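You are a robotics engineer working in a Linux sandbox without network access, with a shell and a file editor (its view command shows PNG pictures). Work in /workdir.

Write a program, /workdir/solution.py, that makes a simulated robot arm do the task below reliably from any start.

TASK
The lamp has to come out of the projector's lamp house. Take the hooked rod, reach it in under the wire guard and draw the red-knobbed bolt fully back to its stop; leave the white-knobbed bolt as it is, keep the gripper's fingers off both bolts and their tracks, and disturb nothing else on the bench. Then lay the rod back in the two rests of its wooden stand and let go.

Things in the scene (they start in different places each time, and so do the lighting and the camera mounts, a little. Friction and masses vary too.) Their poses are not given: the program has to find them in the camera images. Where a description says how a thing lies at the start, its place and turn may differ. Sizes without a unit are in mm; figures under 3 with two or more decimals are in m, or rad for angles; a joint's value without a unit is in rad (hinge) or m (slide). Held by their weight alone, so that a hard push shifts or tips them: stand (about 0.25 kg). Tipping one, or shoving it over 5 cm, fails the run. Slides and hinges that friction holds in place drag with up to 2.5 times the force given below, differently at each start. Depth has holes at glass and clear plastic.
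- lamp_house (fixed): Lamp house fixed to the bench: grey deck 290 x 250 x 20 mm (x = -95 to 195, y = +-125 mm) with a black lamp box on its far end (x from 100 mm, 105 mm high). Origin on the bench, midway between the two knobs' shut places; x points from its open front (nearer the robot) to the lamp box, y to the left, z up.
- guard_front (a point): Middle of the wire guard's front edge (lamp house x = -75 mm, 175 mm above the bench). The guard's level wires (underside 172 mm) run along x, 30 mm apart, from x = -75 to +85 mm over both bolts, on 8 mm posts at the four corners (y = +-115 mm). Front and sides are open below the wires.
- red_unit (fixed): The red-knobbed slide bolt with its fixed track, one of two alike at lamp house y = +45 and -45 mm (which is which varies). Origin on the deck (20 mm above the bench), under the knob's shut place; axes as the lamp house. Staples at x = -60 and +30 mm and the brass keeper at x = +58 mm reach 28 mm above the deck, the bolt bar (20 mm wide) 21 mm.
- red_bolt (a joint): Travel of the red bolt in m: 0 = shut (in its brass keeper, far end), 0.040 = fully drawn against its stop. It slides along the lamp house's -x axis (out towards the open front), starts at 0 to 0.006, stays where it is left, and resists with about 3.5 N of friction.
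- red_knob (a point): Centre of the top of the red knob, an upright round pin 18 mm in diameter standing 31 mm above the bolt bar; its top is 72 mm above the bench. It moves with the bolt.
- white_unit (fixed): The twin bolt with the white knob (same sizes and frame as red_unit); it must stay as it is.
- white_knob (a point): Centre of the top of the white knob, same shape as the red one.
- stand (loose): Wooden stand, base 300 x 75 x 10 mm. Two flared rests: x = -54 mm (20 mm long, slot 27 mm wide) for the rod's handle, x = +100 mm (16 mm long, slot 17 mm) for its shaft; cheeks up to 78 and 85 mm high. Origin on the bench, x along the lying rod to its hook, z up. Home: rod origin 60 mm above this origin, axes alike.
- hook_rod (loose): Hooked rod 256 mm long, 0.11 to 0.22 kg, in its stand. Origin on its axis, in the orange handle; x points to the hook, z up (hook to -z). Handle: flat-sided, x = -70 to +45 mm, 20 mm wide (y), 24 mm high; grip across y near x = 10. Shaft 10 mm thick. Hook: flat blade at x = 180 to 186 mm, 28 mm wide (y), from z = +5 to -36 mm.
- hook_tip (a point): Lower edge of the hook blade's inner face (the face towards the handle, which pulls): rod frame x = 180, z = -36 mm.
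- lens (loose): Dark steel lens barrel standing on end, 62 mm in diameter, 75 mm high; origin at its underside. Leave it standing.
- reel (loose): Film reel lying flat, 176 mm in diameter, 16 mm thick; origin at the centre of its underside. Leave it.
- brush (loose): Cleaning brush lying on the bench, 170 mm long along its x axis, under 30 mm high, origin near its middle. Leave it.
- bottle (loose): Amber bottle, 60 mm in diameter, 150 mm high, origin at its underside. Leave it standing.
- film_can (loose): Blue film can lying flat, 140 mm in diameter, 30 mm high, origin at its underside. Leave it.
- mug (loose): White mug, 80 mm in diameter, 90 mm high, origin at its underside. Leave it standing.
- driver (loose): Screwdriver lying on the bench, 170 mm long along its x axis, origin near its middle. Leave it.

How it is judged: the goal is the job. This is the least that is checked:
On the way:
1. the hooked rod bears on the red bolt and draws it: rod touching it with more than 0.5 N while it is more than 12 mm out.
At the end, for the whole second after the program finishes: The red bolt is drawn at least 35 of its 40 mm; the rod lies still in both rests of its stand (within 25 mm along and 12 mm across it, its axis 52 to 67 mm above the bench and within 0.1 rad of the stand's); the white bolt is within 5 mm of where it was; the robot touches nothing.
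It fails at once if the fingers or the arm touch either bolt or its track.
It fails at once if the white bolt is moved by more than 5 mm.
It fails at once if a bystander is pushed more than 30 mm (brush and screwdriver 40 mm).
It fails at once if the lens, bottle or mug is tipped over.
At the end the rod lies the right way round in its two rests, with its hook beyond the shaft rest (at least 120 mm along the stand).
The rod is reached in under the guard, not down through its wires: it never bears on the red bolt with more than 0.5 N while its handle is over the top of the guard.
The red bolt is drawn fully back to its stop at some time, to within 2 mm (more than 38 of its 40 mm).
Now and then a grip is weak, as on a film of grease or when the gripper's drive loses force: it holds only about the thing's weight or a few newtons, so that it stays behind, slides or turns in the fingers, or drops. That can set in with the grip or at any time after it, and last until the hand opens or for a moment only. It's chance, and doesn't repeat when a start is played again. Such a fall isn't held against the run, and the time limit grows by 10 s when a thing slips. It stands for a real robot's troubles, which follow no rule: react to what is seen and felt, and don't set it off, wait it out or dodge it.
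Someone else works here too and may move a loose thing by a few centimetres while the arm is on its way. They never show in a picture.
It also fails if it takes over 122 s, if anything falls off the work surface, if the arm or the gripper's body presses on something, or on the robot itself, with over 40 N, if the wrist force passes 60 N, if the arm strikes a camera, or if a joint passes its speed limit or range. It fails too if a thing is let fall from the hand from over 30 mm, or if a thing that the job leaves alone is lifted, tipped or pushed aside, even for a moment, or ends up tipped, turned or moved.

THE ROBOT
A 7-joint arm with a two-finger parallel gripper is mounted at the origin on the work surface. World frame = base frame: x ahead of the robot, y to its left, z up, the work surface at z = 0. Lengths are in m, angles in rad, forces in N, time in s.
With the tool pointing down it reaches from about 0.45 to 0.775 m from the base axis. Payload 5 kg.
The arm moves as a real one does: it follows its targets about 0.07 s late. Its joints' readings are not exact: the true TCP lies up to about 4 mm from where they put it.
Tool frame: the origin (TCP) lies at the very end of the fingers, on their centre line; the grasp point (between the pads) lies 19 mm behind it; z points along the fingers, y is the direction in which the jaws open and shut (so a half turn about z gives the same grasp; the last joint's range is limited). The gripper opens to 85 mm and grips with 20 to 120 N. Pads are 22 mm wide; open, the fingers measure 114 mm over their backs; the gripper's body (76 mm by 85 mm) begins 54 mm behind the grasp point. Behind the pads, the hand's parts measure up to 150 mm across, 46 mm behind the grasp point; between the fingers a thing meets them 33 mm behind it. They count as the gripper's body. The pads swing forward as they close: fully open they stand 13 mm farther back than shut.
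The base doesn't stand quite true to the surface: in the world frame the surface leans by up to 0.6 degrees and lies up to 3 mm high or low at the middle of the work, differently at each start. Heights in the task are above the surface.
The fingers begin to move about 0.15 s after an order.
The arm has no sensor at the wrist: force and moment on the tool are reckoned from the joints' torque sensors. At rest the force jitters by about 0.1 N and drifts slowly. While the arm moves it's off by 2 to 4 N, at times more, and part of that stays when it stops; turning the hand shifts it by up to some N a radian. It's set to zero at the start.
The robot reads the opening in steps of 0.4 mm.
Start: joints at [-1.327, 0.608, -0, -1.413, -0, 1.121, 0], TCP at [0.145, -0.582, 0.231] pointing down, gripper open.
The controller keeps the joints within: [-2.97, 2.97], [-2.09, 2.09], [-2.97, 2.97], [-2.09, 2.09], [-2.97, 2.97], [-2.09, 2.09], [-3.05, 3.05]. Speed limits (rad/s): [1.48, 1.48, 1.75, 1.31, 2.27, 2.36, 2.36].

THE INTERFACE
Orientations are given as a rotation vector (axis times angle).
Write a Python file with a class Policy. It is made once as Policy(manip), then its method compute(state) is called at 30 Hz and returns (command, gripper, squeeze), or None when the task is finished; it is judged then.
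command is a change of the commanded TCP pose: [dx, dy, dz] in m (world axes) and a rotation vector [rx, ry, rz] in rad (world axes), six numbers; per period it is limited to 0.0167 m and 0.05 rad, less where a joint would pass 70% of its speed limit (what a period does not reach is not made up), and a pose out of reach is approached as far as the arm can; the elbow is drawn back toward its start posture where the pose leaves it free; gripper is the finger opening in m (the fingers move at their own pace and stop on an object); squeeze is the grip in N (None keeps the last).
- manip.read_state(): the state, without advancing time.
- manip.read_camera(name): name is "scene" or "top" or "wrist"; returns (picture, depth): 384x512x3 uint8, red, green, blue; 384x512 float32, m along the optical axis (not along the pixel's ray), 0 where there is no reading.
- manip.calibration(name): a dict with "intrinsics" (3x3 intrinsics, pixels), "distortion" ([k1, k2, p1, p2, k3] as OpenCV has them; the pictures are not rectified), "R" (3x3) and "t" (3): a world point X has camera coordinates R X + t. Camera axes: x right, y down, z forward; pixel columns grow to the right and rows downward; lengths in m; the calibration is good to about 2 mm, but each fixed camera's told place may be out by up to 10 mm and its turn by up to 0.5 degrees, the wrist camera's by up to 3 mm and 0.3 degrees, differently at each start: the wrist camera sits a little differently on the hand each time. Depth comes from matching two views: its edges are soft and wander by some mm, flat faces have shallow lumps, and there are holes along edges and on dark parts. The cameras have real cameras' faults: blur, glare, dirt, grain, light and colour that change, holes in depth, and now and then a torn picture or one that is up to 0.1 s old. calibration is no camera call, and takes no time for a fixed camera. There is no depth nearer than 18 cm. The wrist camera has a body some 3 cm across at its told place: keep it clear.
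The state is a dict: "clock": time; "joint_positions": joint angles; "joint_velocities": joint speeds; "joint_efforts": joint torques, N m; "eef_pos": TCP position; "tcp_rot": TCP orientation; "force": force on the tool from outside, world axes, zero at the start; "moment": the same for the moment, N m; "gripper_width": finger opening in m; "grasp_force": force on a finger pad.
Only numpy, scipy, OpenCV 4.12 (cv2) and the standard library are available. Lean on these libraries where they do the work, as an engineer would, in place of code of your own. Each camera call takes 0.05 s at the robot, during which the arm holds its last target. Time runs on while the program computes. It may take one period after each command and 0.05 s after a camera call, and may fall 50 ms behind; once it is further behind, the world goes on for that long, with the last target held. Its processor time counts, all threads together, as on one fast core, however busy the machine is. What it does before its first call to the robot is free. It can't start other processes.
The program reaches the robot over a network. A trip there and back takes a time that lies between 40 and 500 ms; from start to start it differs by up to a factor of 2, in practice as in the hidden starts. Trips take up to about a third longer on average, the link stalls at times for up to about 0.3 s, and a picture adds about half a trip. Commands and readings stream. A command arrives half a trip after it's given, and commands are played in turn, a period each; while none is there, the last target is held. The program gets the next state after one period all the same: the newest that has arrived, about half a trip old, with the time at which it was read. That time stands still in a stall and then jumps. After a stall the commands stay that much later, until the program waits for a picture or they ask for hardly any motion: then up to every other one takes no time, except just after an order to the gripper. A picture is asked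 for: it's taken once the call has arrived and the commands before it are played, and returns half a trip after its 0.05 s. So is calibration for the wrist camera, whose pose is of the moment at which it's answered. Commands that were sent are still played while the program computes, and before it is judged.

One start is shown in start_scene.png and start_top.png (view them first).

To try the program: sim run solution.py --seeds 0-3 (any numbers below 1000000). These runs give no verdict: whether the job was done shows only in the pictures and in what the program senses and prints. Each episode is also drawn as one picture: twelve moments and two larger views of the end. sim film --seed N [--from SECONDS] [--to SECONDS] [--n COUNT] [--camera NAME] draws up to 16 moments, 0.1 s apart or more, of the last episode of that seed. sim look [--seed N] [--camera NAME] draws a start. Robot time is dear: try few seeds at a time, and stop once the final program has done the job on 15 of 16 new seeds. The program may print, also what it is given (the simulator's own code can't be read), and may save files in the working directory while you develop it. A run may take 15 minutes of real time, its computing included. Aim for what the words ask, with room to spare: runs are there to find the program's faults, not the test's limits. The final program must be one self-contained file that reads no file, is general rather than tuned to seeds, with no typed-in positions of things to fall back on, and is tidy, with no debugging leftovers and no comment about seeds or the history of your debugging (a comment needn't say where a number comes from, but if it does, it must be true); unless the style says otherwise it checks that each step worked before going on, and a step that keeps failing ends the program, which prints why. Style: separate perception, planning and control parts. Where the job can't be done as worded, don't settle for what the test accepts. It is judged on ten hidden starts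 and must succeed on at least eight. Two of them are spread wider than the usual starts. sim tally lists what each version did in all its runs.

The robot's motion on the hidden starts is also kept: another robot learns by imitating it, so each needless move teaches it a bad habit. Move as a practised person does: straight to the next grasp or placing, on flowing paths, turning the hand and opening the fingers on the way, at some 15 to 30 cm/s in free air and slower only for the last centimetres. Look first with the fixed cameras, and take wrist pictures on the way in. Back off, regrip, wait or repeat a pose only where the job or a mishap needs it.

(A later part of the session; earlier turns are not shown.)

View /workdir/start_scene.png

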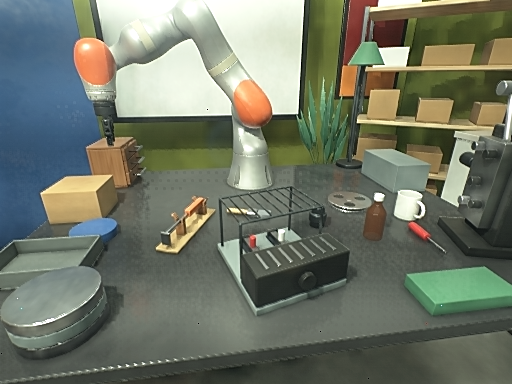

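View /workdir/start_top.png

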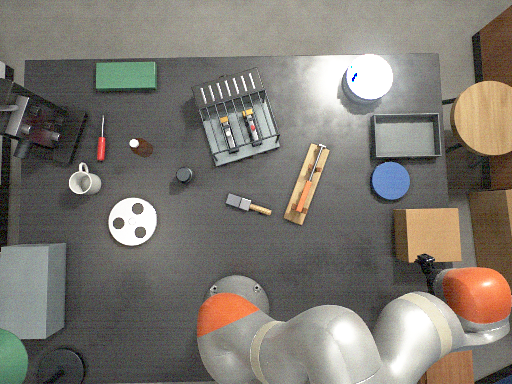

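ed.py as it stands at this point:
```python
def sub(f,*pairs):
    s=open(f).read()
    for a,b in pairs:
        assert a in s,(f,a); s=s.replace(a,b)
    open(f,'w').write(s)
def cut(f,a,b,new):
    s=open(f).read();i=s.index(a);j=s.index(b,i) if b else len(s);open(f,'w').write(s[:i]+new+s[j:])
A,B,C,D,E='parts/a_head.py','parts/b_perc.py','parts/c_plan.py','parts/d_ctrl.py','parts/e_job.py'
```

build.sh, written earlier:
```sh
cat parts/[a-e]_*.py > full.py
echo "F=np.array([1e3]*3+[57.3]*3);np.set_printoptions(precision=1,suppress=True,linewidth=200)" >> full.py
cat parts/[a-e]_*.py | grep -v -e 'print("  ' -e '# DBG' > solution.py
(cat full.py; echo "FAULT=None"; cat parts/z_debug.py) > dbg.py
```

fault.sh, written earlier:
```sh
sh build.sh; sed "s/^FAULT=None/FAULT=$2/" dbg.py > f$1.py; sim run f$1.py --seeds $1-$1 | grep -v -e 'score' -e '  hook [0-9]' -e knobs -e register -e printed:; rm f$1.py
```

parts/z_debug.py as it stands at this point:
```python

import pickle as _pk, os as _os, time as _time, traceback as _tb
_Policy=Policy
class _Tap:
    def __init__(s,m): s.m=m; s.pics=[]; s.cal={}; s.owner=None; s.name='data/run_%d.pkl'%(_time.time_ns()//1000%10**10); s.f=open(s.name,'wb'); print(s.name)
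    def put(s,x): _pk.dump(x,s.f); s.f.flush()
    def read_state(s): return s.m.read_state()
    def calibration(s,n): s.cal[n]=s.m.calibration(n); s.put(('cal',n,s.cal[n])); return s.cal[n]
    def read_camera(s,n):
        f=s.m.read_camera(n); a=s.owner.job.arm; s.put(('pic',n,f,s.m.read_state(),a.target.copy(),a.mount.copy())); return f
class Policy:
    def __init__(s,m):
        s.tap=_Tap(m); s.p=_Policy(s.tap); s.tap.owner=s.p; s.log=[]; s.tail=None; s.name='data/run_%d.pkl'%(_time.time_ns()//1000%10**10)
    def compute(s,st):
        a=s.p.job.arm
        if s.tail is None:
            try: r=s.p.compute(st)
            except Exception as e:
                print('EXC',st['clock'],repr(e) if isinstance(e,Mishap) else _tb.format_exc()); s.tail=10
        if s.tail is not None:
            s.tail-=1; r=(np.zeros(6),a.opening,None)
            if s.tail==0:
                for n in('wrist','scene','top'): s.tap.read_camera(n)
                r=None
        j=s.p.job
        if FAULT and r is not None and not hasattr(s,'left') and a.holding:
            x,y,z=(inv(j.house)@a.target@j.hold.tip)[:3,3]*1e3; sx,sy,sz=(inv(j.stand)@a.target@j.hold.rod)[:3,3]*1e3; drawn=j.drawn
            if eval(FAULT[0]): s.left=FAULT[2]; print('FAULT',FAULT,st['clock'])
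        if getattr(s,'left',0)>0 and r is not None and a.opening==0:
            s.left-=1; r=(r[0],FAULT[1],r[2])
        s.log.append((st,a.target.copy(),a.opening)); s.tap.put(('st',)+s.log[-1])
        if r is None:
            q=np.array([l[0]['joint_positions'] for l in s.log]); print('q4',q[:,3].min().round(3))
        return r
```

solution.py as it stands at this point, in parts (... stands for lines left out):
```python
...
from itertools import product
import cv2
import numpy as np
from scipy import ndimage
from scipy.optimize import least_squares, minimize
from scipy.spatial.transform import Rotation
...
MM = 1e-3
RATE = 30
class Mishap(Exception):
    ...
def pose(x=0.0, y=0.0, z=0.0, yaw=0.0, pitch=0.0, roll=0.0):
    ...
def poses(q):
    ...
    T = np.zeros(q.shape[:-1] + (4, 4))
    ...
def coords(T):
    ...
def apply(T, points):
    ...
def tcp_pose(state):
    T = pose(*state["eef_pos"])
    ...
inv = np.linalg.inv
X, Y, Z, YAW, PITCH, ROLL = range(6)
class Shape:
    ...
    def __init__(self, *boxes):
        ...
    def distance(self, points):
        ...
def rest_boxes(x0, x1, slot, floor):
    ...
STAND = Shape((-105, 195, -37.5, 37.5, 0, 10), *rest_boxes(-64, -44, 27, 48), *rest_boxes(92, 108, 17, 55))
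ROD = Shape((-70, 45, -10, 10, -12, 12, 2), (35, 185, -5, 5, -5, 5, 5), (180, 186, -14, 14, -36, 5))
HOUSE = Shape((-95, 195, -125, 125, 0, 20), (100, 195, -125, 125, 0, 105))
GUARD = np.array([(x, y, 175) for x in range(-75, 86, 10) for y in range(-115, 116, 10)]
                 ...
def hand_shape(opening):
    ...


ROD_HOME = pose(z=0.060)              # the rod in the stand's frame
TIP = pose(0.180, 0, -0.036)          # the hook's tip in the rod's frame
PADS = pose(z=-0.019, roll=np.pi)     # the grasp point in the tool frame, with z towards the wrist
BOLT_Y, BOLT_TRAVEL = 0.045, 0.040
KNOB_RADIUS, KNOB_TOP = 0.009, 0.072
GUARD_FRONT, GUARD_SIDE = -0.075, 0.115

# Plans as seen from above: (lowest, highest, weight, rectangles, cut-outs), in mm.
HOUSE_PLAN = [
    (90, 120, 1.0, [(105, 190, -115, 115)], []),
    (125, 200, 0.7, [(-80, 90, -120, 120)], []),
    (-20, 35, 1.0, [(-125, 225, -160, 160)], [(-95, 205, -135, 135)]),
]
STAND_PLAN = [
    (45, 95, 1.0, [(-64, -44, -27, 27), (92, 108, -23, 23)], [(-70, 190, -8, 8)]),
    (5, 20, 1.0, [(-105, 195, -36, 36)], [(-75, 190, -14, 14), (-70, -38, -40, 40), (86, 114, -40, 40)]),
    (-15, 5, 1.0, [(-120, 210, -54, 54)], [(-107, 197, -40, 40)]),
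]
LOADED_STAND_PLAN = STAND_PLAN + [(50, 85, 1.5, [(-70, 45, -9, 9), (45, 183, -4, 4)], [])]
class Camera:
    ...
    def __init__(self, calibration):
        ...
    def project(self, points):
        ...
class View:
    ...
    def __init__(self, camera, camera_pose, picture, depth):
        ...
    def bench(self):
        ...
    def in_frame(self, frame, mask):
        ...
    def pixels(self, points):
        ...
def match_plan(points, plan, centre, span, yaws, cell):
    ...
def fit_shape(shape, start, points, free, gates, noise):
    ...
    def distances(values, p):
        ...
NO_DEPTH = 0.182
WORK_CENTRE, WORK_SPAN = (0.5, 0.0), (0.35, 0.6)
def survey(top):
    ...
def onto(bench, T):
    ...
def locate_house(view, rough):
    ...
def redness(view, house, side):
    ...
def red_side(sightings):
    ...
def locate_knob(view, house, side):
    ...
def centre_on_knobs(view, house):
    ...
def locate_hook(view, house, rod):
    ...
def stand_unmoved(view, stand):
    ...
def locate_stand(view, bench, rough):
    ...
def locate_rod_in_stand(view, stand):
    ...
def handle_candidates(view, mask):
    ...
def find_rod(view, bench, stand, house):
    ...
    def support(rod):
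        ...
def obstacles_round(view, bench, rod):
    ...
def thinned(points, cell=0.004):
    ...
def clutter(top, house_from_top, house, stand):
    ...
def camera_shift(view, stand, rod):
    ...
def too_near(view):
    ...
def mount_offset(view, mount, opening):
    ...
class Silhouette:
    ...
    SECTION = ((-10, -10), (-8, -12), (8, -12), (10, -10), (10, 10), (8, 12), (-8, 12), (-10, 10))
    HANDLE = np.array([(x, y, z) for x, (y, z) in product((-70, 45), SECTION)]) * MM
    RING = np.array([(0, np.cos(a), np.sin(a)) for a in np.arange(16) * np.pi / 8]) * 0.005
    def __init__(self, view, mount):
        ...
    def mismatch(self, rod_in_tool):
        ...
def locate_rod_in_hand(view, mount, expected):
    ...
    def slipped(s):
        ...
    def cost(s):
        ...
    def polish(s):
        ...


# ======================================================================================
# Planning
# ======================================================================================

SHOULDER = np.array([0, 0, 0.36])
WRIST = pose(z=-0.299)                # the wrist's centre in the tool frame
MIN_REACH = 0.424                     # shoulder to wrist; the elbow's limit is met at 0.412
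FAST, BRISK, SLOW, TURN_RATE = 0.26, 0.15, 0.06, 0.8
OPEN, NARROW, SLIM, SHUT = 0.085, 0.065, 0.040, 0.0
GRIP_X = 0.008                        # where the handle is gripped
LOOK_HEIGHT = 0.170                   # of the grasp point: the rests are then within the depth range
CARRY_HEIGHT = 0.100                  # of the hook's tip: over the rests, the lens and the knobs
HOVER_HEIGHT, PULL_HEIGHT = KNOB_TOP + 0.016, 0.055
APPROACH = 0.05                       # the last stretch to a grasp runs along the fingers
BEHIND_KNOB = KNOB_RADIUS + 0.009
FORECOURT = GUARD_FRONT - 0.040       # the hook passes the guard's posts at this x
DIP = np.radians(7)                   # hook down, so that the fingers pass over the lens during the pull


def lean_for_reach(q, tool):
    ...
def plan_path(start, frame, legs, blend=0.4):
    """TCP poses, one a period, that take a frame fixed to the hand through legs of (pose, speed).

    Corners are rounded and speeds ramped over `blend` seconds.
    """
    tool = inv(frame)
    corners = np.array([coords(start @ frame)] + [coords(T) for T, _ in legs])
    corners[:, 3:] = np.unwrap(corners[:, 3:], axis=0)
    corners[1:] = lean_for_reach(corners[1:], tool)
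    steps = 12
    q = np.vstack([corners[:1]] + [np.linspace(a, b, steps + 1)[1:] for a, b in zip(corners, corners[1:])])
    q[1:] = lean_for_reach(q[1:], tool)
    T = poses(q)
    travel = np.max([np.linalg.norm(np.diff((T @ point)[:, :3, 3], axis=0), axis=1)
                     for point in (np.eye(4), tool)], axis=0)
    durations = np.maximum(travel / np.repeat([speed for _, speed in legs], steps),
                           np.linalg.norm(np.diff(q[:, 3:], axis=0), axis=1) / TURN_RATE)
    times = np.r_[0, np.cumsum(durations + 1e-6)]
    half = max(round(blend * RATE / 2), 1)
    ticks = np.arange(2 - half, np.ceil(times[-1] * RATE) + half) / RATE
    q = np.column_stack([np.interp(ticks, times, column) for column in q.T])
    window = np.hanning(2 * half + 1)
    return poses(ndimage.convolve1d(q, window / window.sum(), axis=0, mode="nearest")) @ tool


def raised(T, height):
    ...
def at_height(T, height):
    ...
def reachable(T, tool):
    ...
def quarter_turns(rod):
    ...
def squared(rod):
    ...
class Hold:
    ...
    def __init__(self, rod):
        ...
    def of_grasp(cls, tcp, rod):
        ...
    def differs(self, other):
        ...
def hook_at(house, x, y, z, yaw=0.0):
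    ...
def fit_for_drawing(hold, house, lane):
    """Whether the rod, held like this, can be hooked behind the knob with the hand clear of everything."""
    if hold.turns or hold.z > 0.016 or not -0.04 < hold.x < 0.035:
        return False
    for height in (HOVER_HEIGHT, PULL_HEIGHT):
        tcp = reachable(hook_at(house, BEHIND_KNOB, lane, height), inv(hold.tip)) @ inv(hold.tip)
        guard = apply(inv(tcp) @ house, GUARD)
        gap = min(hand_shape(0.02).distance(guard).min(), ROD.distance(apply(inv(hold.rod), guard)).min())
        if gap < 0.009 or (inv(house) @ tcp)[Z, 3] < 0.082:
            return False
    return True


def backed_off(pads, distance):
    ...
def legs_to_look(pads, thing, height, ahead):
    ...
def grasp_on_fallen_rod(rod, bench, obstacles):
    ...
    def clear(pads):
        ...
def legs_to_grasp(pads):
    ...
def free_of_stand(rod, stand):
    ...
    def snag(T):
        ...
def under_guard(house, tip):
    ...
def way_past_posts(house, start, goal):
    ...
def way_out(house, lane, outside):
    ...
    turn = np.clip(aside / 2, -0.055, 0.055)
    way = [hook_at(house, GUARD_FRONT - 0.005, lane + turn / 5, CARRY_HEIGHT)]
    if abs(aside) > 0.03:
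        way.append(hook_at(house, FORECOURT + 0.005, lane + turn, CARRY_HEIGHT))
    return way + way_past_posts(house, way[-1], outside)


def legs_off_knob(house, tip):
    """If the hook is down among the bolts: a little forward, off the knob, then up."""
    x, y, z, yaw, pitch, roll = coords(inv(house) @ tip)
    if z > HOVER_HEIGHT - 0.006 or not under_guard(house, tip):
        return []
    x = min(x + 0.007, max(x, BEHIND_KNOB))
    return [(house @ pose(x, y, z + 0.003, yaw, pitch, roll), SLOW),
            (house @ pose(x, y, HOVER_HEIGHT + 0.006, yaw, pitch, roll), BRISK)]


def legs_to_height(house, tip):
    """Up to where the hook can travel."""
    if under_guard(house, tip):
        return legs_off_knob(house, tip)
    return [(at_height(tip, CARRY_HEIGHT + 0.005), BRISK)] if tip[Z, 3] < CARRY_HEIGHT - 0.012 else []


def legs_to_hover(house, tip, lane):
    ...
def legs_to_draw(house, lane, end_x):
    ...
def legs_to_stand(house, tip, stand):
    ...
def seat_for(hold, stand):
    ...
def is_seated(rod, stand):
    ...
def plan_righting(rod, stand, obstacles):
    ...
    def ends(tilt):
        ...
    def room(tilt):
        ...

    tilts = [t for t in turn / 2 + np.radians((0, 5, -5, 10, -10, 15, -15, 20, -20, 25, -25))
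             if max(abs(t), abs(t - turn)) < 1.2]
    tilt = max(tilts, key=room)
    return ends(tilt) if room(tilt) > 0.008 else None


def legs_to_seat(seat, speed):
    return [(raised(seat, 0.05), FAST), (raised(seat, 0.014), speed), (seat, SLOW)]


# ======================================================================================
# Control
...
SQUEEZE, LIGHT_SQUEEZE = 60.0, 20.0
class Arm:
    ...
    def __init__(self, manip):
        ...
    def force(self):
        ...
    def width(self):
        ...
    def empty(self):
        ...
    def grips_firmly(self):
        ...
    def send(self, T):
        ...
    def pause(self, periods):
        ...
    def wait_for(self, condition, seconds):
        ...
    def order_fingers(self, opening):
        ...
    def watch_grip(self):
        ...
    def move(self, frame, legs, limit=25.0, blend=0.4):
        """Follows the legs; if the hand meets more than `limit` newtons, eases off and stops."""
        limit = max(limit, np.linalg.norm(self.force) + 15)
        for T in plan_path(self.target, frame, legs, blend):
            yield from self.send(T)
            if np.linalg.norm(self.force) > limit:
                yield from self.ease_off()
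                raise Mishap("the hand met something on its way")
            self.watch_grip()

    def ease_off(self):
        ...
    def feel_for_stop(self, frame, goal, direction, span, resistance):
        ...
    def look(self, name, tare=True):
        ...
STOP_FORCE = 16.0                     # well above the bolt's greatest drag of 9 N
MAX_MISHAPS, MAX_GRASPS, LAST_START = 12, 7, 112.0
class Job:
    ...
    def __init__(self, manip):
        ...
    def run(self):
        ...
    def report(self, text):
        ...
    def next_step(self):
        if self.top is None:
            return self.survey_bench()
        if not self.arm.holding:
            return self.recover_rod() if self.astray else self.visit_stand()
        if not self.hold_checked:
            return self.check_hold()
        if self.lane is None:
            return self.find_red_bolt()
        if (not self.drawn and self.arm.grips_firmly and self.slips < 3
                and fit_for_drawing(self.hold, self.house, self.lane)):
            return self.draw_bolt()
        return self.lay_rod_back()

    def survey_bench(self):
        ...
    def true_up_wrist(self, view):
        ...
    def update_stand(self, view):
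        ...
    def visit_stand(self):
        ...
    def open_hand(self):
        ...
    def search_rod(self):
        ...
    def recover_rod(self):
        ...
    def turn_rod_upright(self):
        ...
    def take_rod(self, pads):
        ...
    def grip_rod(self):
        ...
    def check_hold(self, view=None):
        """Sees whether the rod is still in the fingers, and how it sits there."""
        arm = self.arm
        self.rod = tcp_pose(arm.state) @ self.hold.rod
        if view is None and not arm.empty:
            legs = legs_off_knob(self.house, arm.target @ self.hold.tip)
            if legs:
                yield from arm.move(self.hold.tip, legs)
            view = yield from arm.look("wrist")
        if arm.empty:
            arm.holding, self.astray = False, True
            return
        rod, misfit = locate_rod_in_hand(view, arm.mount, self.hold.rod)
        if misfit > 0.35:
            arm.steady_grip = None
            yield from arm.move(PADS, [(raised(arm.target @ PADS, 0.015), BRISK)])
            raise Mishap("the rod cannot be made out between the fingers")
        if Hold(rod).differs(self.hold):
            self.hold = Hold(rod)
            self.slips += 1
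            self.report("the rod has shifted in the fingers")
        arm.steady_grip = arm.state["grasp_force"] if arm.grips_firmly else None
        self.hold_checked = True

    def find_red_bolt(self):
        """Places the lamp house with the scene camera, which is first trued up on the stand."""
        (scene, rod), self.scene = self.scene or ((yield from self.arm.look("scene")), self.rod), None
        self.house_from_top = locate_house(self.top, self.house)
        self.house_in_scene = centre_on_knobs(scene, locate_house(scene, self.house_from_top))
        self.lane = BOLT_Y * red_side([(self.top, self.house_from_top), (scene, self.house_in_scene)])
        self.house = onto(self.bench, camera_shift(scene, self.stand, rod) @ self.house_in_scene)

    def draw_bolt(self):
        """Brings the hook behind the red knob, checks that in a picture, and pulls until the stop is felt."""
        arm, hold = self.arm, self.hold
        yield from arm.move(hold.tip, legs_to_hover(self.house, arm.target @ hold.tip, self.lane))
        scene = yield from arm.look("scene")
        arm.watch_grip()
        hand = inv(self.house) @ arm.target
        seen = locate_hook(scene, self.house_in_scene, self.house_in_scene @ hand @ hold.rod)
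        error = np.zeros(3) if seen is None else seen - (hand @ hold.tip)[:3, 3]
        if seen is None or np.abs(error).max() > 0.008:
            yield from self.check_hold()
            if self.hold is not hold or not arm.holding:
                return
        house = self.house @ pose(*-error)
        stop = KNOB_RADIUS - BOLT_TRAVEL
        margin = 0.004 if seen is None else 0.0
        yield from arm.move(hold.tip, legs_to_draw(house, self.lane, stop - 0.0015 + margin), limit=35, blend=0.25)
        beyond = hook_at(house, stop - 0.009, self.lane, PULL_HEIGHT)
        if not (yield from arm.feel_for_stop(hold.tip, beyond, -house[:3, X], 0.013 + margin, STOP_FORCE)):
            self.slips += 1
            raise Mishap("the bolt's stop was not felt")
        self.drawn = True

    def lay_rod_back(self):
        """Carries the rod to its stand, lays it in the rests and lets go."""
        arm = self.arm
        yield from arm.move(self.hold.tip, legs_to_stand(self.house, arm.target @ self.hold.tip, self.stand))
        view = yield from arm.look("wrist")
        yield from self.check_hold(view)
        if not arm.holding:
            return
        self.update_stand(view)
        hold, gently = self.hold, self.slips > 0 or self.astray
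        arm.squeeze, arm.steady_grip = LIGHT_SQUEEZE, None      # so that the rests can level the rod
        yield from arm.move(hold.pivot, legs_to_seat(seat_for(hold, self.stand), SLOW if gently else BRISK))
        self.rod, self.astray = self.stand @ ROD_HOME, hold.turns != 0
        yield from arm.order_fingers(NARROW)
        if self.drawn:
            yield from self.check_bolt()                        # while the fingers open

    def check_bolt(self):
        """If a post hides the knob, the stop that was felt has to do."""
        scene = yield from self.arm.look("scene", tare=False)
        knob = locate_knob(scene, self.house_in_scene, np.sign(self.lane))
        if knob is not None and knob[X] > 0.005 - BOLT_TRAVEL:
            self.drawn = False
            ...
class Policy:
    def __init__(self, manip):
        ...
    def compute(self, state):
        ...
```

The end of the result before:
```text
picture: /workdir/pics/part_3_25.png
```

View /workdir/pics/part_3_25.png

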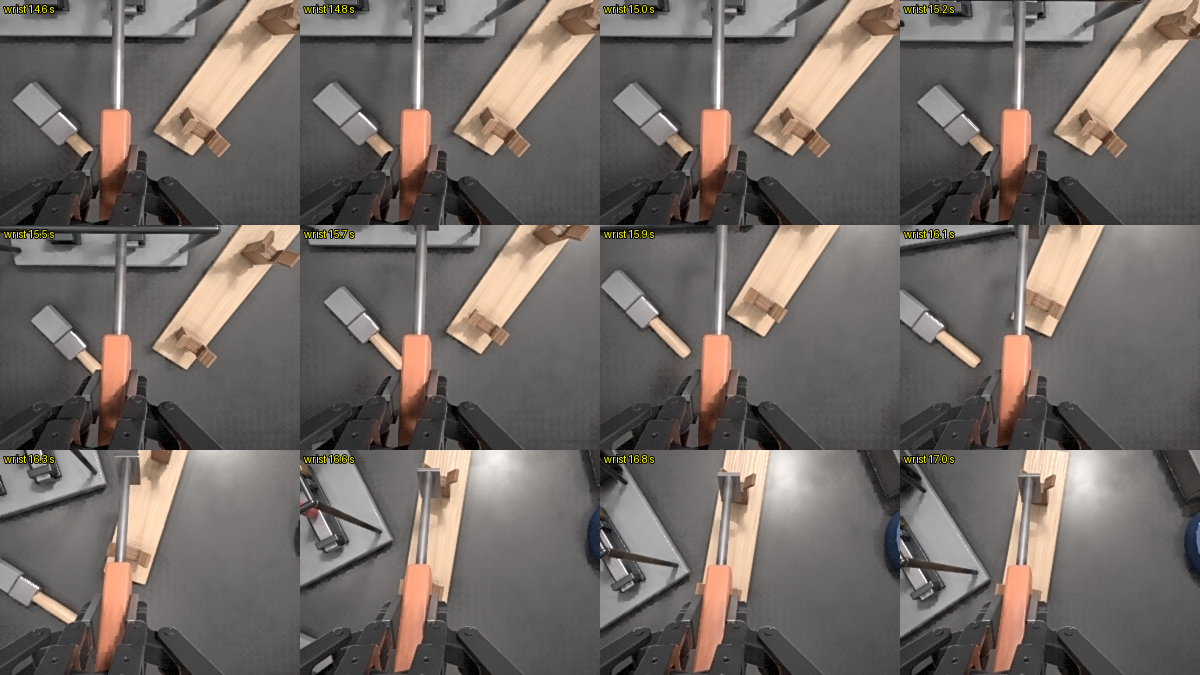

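```bash
cd /workdir; python3 - <<'E'
from ed import *
cut(C,'    durations = np.maximum','    times =','''    wrists = (T @ tool @ WRIST)[:, :3, 3] - SHOULDER
    elbow = np.arccos(np.clip(((wrists ** 2).sum(axis=1) - UPPER_ARM ** 2 - FOREARM ** 2) / (2 * UPPER_ARM * FOREARM), -1, 1))
    base = np.unwrap(np.arctan2(wrists[:, Y], wrists[:, X]))
    turn = np.max([np.abs(np.diff(elbow)), np.abs(np.diff(base)), np.linalg.norm(np.diff(q[:, 3:], axis=0), axis=1)], axis=0)
    durations = np.maximum(travel / np.repeat([speed for _, speed in legs], steps), turn / TURN_RATE)
''')
sub(C,("WRIST = pose","UPPER_ARM, FOREARM = 0.42, 0.40\nWRIST = pose"),("HOVER_HEIGHT, PULL","HANG_HEIGHT = 0.28                    # of the grasp point: even a rod that hangs down clears them\nHOVER_HEIGHT, PULL"))
cut(C,'def legs_off_knob','def legs_to_height','''def legs_off_knob(house, tip):
    """If the hook is down among the bolts: a little forward, off the knob, then up as the guard allows."""
    x, y, z, yaw, pitch, roll = coords(inv(house) @ tip)
    x = min(x + 0.007, max(x, BEHIND_KNOB))
    shaft_rise = 0.041 / np.cos(pitch) + (x - GUARD_FRONT) * max(np.tan(pitch), 0)
    height = min(HOVER_HEIGHT + 0.006, GUARD_UNDERSIDE - 0.008 - shaft_rise)
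    if z > height - 0.012 or not under_guard(house, tip):
        return []
    return [(house @ pose(x, y, z + 0.003, yaw, pitch, roll), SLOW), (house @ pose(x, y, height, yaw, pitch, roll), BRISK)]


''')
sub(A,("GUARD_FRONT, GUARD_SIDE = -0.075, 0.115","GUARD_FRONT, GUARD_SIDE, GUARD_UNDERSIDE = -0.075, 0.115, 0.172"))
cut(C,'def legs_to_seat',None,'''def legs_to_seat(seat):
    return [(raised(seat, 0.05), FAST), (raised(seat, 0.014), BRISK), (seat, SLOW)]


def legs_to_stand_hanging(house, hold, tcp, stand):
    """For the pivot of a rod that may droop further: straight out of the guard, then high over everything."""
    tip, pivot, legs = tcp @ hold.tip, tcp @ hold.pivot, []
    x, y, z = (inv(stand) @ pivot)[:3, 3]
    if abs(y) < 0.015 and -0.01 < x - hold.x < 0.06 and z > 0.14 and abs((inv(stand) @ tip)[Y, 3]) < 0.015:
        if (inv(stand) @ tip)[X, 3] > 0.11 or (inv(stand) @ tip)[Z, 3] > 0.095:
            return []
    if under_guard(house, tip):
        way = legs_off_knob(house, tip)
        q = coords(inv(house) @ (way[-1][0] if way else tip))
        q[X] = FORECOURT
        way.append((reachable(house @ poses(q), inv(hold.tip)), BRISK))
        legs = [(T @ inv(hold.tip) @ hold.pivot, speed) for T, speed in way]
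        pivot = legs[-1][0]
    goal = pose(*stand[:3, X] * HOOK_LEAD) @ seat_for(hold, stand)
    return legs + [(at_height(pivot, max(HANG_HEIGHT, pivot[Z, 3])), FAST), (at_height(goal, HANG_HEIGHT), FAST)]


def legs_to_seat_hanging(seat, stand):
    """The hook lands beyond the shaft's rest however far it droops, and the rod levels as the hand sinks."""
    ahead = pose(*stand[:3, X] * HOOK_LEAD) @ seat
    return [(raised(ahead, 0.11), BRISK), (raised(seat, 0.06), 0.1), (seat, SLOW)]
''')
sub(C,("APPROACH =","HOOK_LEAD = 0.045                     # how much further forward a drooping rod comes down\nAPPROACH ="))
cut(E,'    def lay_rod_back','        self.rod, self.astray = self.stand @ ROD_HOME','''    def lay_rod_back(self):
        """Carries the rod to its stand, lays it in the rests and lets go."""
        arm, hold = self.arm, self.hold
        doubtful = self.slips > 0 or hold.droop > 0.2 or not arm.grips_firmly
        if doubtful:
            arm.steady_grip = None
            yield from arm.move(hold.pivot, legs_to_stand_hanging(self.house, hold, arm.target, self.stand))
        else:
            yield from arm.move(hold.tip, legs_to_stand(self.house, arm.target @ hold.tip, self.stand))
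        view = yield from arm.look("wrist")
        yield from self.check_hold(view)
        if not arm.holding or (self.hold is not hold and not doubtful):
            return
        self.update_stand(view)
        hold, seat = self.hold, seat_for(self.hold, self.stand)
        arm.squeeze, arm.steady_grip = LIGHT_SQUEEZE, None      # so that the rests can level the rod
        yield from arm.move(hold.pivot, legs_to_seat_hanging(seat, self.stand) if doubtful else legs_to_seat(seat))
''')
cut(E,'        if Hold(rod).differs','    def find_red_bolt','''        shifted = Hold(rod).differs(self.hold)
        if shifted:
            self.hold = Hold(rod)
            self.slips += 1
            self.report("the rod has shifted in the fingers")
            print("  hold", self.hold.x, self.hold.z, self.hold.droop)
        arm.steady_grip = arm.state["grasp_force"] if arm.grips_firmly else None
        self.hold_checked = not (shifted and self.slips == 1 and arm.grips_firmly)   # is it still sliding?

''')
sub(E,("self.slips < 3","self.slips < 2"),("        self.drawn = True\n","        self.drawn, self.slips = True, 0\n"),
('''            legs = legs_off_knob(self.house, arm.target @ self.hold.tip)
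            if legs:
                yield from arm.move(self.hold.tip, legs)
''','''            yield from arm.move(self.hold.tip, legs_off_knob(self.house, arm.target @ self.hold.tip))
'''))
sub(D,("        limit = max(limit,","        if not legs:\n            return\n        limit = max(limit,"))
sub('parts/z_debug.py',("        if getattr(s,'left',0)>0 and","        if hasattr(s,'left') and a.opening>0: s.left=0\n        if getattr(s,'left',0)>0 and"))
E
sh build.sh; sh fault.sh 25 "('z<60 and x<0 and abs(y)<60',.0199,900)"; sh fault.sh 27 "('y>-200',.02005,900)"; sh fault.sh 28 "('z<60 and x<-10 and abs(y)<60',.03,10)"
```

```text
seed 25: stopped at 0.00 s: the program stopped with an error, or used up its computing time (0.0 s)
  peaks (forces smoothed over 0.04 s; joint_speed as a share of its limit): {'wrist_N': 0.0, 'joint_speed': 0.0}
    Traceback (most recent call last):
      File "/workdir/f25.py", line 633
        for height in (HANG_HEIGHT = 0.28                    # of the grasp point: even a rod that hangs down clears them
                       ^^^^^^^^^^^^^^^^^^
    SyntaxError: invalid syntax. Maybe you meant '==' or ':=' instead of '='?
1 run
seed 27: stopped at 0.00 s: the program stopped with an error, or used up its computing time (0.0 s)
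  peaks (forces smoothed over 0.04 s; joint_speed as a share of its limit): {'wrist_N': 0.0, 'joint_speed': 0.0}
    Traceback (most recent call last):
      File "/workdir/f27.py", line 633
        for height in (HANG_HEIGHT = 0.28                    # of the grasp point: even a rod that hangs down clears them
                       ^^^^^^^^^^^^^^^^^^
    SyntaxError: invalid syntax. Maybe you meant '==' or ':=' instead of '='?
1 run
seed 28: stopped at 0.00 s: the program stopped with an error, or used up its computing time (0.0 s)
  peaks (forces smoothed over 0.04 s; joint_speed as a share of its limit): {'wrist_N': 0.0, 'joint_speed': 0.0}
    Traceback (most recent call last):
      File "/workdir/f28.py", line 633
        for height in (HANG_HEIGHT = 0.28                    # of the grasp point: even a rod that hangs down clears them
                       ^^^^^^^^^^^^^^^^^^
    SyntaxError: invalid syntax. Maybe you meant '==' or ':=' instead of '='?
1 run
```

```bash
cd /workdir; python3 - <<'E'
from ed import *
sub(C,("(HANG_HEIGHT = 0.28                    # of the grasp point: even a rod that hangs down clears them\nHOVER_HEIGHT, PULL","(HOVER_HEIGHT, PULL"))
E
echo 'python3 -m py_compile solution.py dbg.py' >> build.sh; sh build.sh && { sh fault.sh 25 "('z<60 and x<0 and abs(y)<60',.0199,900)"; sh fault.sh 27 "('y>-200',.02005,900)"; sh fault.sh 28 "('z<60 and x<-10 and abs(y)<60',.03,10)"; }
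```

```text
seed 25: stopped at 15.98 s: the force at the wrist passed 60 N (15.98 s, 0.66 s of it while the program computed)
  peaks (forces smoothed over 0.04 s; joint_speed as a share of its limit): {'wrist_N': 60.94, 'joint_speed': 0.4}
    data/run_103100984.pkl
      stand [ 481.4 -217.2    4.2  -22.5    0.    -0. ]
      rod 5296 5305 [-1.6 -0.2 59.5  0.2  0.   0. ]
      grip 0.019062000000000003 58.54922533035278 6.2333
      in hand [-1.4 -1.2  0.2  0.1] 0.041 0.052
      house [605.5 -27.2   4.1  11.9   0.    0. ] from top [ 8.7 16.6 12.7 -9.  -0.7  0.1] -0.045
      gap 34 126
      gap 27 93
      hook error [ 0.8 -0.  -2.6] [-156.3  -45.   145.7   -0.     7.    -0. ] 10.975
    FAULT ('z<60 and x<0 and abs(y)<60', 0.0199, 900) 11.65
     12.3 s: the grip faltered
      in hand [ 0.5 -3.6  8.4  0.4] 0.046 0.339
     13.8 s: the rod has shifted in the fingers
      hold 0.00697817357594627 0.0035364787632450774 0.14586080956466807
seed 25 drawn, picture: /workdir/pics/film_43_25.png
1 run
seed 27: ran (68.92 s, 2.06 s of it while the program computed)
  peaks (forces smoothed over 0.04 s; joint_speed as a share of its limit): {'wrist_N': 22.04, 'joint_speed': 0.68}
    data/run_123191621.pkl
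      stand [ 503.7 -193.2    2.9   -9.1   -0.6    0.3]
      rod 5206 5218 [-0.4  0.1 59.7 -0.4  0.   0. ]
      grip 0.019062000000000003 58.365944623947144 6.2333
      in hand [-2.2 -2.7 -1.8 -0.2] 0.042 0.063
      house [681.9  43.6   5.6  15.7  -0.7  -0. ] from top [-5.4  9.  -0.3 -1.1 -0.3  0.2] -0.045
      gap 34 126
      gap 27 93
    FAULT ('y>-200', 0.02005, 900) 8.15
      8.7 s: the grip faltered
      in hand [  0.   48.3 133.5   0. ] 0.0 2.0
      9.3 s: the rod has shifted in the fingers
      hold 0.04303456008216934 -0.03329040735490218 0.8107244321169733
      in hand [0. 0. 0. 0.] 0.0 0.0
      stand moved [3.3 1.4 0.  0.3 0.  0. ]
      rolls [1647.  1639.1 1692.7 1609.9] 2178 52 52
      found [ 391.4 -115.1   13.9   30.4   -0.5  179.6] [-322.5  -74.    12.1   14.7    0.1  179.8] [-126.1   58.8   12.1   39.1    0.1  179.8]
      grasp [-18.3   0.   11.9   0.1   8.1   0. ]
      grip 0.018709 58.04519712924957 26.6
      in hand [-1.5 -0.2  1.1 -0.4] 0.037 0.09
      in hand [-1.3 -1.2  1.1 -0.3] 0.036 0.097
      stand moved [-2.5 -2.1 -0.   1.4  0.   0. ]
      stand moved [-0.  -0.1 -0.  -0.9  0.   0. ]
      rolls [1896.6 1819.1 2025.1 1819.1] 2512 51 50
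      found [ 503.1 -193.8   62.9   -7.8   -0.5 -179.7] [-235.7 -180.1   60.1  -23.5    0.2 -179.9] [  -0.5    0.4   60.1    0.5    0.2 -179.9]
      tilt [-25.  65.] 0.01572898514416621
      grip 0.008119000000000001 60.05216181278229 37.25
      rolls [2087.  2200.8 2139.7 2320.7] 2865 51 51
      found [ 503.4 -194.9   61.7   -8.5   -1.2  -89.6] [-235.7 -181.2   58.9  -24.2   -0.6  -89.9] [ -0.1  -0.6  58.9  -0.2  -0.6 -89.9]
      tilt [-24.9  64.9] 0.017494846152575728
      grip 0.007766 58.424286246299744 47.2083
      rod 5266 5276 [ 0.8  3.1 59.6 -0.3  0.   0. ]
      grip 0.019062000000000003 58.77107620239258 55.725
      in hand [-0.8  0.5  0.2 -0.3] 0.044 0.06
      gap 34 126
      gap 27 93
      hook error [-1.7  1.3 -3.6] [-156.3  -45.   145.7    0.     7.     0. ] 59.6
      stop 16.1 -1.9 62.0
      in hand [-1.3  0.  -0.1 -0.3] 0.043 0.061
      knob False
      rod 5177 5183 [ 0.  -0.  59.6  0.1  0.   0. ]
     67.5 s: the red bolt is drawn and the rod is back in its stand
    q4 -2.057
seed 27 drawn, picture: /workdir/pics/film_44_27.png
1 run
seed 28: ran (111.35 s, 2.56 s of it while the program computed)
  peaks (forces smoothed over 0.04 s; joint_speed as a share of its limit): {'wrist_N': 11.56, 'joint_speed': 0.7}
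    data/run_194823888.pkl
      stand [ 318.7 -302.9    1.8  -13.3   -0.7   -0. ]
      rod 5111 5120 [-6.   0.8 59.9 -0.4  0.   0. ]
      grip 0.019415 58.25991690158844 5.3583
      6.1 s: the rod has left the fingers
      rolls [2084.4 1959.5 2027.4 1967.2] 2576 53 53
      found [ 313.4 -298.2   61.5  -14.    -0.7    0.5] [-137.9 -508.4   58.7   18.    -0.4    0.3] [-5.5  3.4 59.8 -0.6  0.   0.4]
      grasp [ 8.  0.  0. -0.  0. -0.]
      grip 0.019415 58.63022804260254 10.0333
      in hand [-1.8  0.5  0.1 -0.2] 0.043 0.061
      house [690.8  32.6   5.3 -31.2  -0.7   0.2] from top [14.5 -5.5 -0.3 -2.1 -0.5 -0.1] -0.045
      gap 34 126
      gap 27 93
      hook error [ 0.9 -1.3  0.2] [-156.3  -45.   145.7    0.     7.    -0. ] 15.1583
    FAULT ('z<60 and x<-10 and abs(y)<60', 0.03, 10) 15.9833
     16.5 s: the grip faltered
     17.0 s: the rod has left the fingers
      rolls [1636.6 1803.5 1654.8 1817.4] 4647 49 50
      found [493.4  76.4  20.8 -11.8  -6.3 -81.2] [-191.4  -64.5   18.    19.4   -5.6  -81.2] [ 82.7 409.4  18.    1.5  -5.6 -81.2]
      grasp [ 8. -0. 10.  0.  0.  0.]
      grip 0.022592 60.70087552070618 21.3
      in hand [-0.9  0.2  1.5 -0.1] 0.046 0.078
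     24.3 s: the grip faltered
      in hand [-0.4 -3.1  6.2 -0. ] 0.05 0.279
     24.9 s: the rod has shifted in the fingers
      hold 0.008077353263863895 0.013128302018069977 0.10787202639944637
      in hand [-0.5 -2.  -0.6  0.2] 0.048 0.051
      in hand [ 0.  -0.5 -0.7 -0.1] 0.05 0.051
      rolls [2107.3 2199.8 2031.3 2201.8] 2721 49 52
      found [ 320.2 -301.1   60.2  -13.5   -1.4  -90.6] [-143.8 -477.    58.4   17.7   -0.7  -90.6] [  1.8   2.1  58.4  -0.2  -0.7 -90.6]
      tilt [-40.3  50.3] 0.024094178636388446
      grip 0.008119000000000001 58.608450293540955 36.3417
      stand moved [-0.1  3.4  0.  -0.3  0.   0. ]
      rod 5088 5095 [ 2.1 -0.  59.8 -0.4  0.   0. ]
      grip 0.019062000000000003 59.50627684593201 44.625
      in hand [-1.6  0.6  0.6 -0.2] 0.04 0.067
      gap 34 126
      gap 27 93
      hook error [ 5.3 -0.4 30.2] [-156.3  -45.   145.7    0.     7.    -0. ] 49.5167
      in hand [-3.  -3.1  0.1  0.5] 0.038 0.08
     53.9 s: the bolt's stop was not felt
      in hand [-2.  -0.9 -3.8 -0. ] 0.04 0.138
     55.4 s: the rod has shifted in the fingers
      hold 0.010060742595170303 0.0007626600232485383 -0.06549366263038525
      in hand [ 0.4  0.5 -0.1 -0.1] 0.041 0.043
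      stand moved [1.1 2.5 0.  0.4 0.  0. ]
      rod 5057 5066 [ 2.4  4.1 59.8 -0.3  0.   0. ]
      grip 0.019062000000000003 59.806382060050964 66.0083
      in hand [-1.8  0.3  0.4 -0.2] 0.042 0.066
      stand moved [-0.1  5.6  0.  -2.2  0.   0. ]
      gap 34 126
      gap 27 93
      hook error [ 4.3 -1.7 28.1] [-156.3  -45.   145.7    0.     7.    -0. ] 70.9583
      in hand [-2.   1.1  2.3 -0. ] 0.042 0.079
     75.2 s: the bolt's stop was not felt
      in hand [-2.5 -1.9 -3.7  0.2] 0.038 0.144
     76.6 s: the rod has shifted in the fingers
      hold 0.010636484927682223 0.001714878311355018 -0.06488113179463406
      in hand [ 0.8  1.4 -0.7 -0.1] 0.043 0.067
      stand moved [0.3 3.2 0.  0.3 0.  0. ]
      rod 5092 5103 [ 2.3  3.9 59.8 -0.2  0.   0. ]
      grip 0.019062000000000003 59.789602160453796 87.0
      in hand [-1.5  0.3  0.7 -0.1] 0.041 0.063
      stand moved [-0.7  4.7  0.  -1.7  0.   0. ]
      gap 34 126
      gap 27 93
      hook error [ 5.3 -1.9 31.9] [-156.3  -45.   145.7    0.     7.    -0. ] 91.8833
      in hand [-1.7 -0.4  0.2 -0. ] 0.036 0.071
     96.2 s: the bolt's stop was not felt
      in hand [-2.  -1.6 -4.   0.1] 0.041 0.142
     97.7 s: the rod has shifted in the fingers
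      hold 0.010087465997596766 0.0014155746942847553 -0.06988013984959851
      in hand [ 0.2  0.6 -0.3 -0.1] 0.041 0.044
      stand moved [ 0.3  4.2  0.  -0.5  0.   0. ]
      rod 5058 5073 [ 2.1  3.6 59.8  0.   0.   0. ]
      grip 0.019062000000000003 60.14294922351837 108.3167
      in hand [-1.3  1.1  1.2 -0.3] 0.042 0.074
      stand moved [ 0.3  5.  -0.  -1.8  0.   0. ]
    109.8 s: giving up, as the bolt's stop was not felt
    q4 -2.06
seed 28 drawn, picture: /workdir/pics/film_45_28.png
1 run
```

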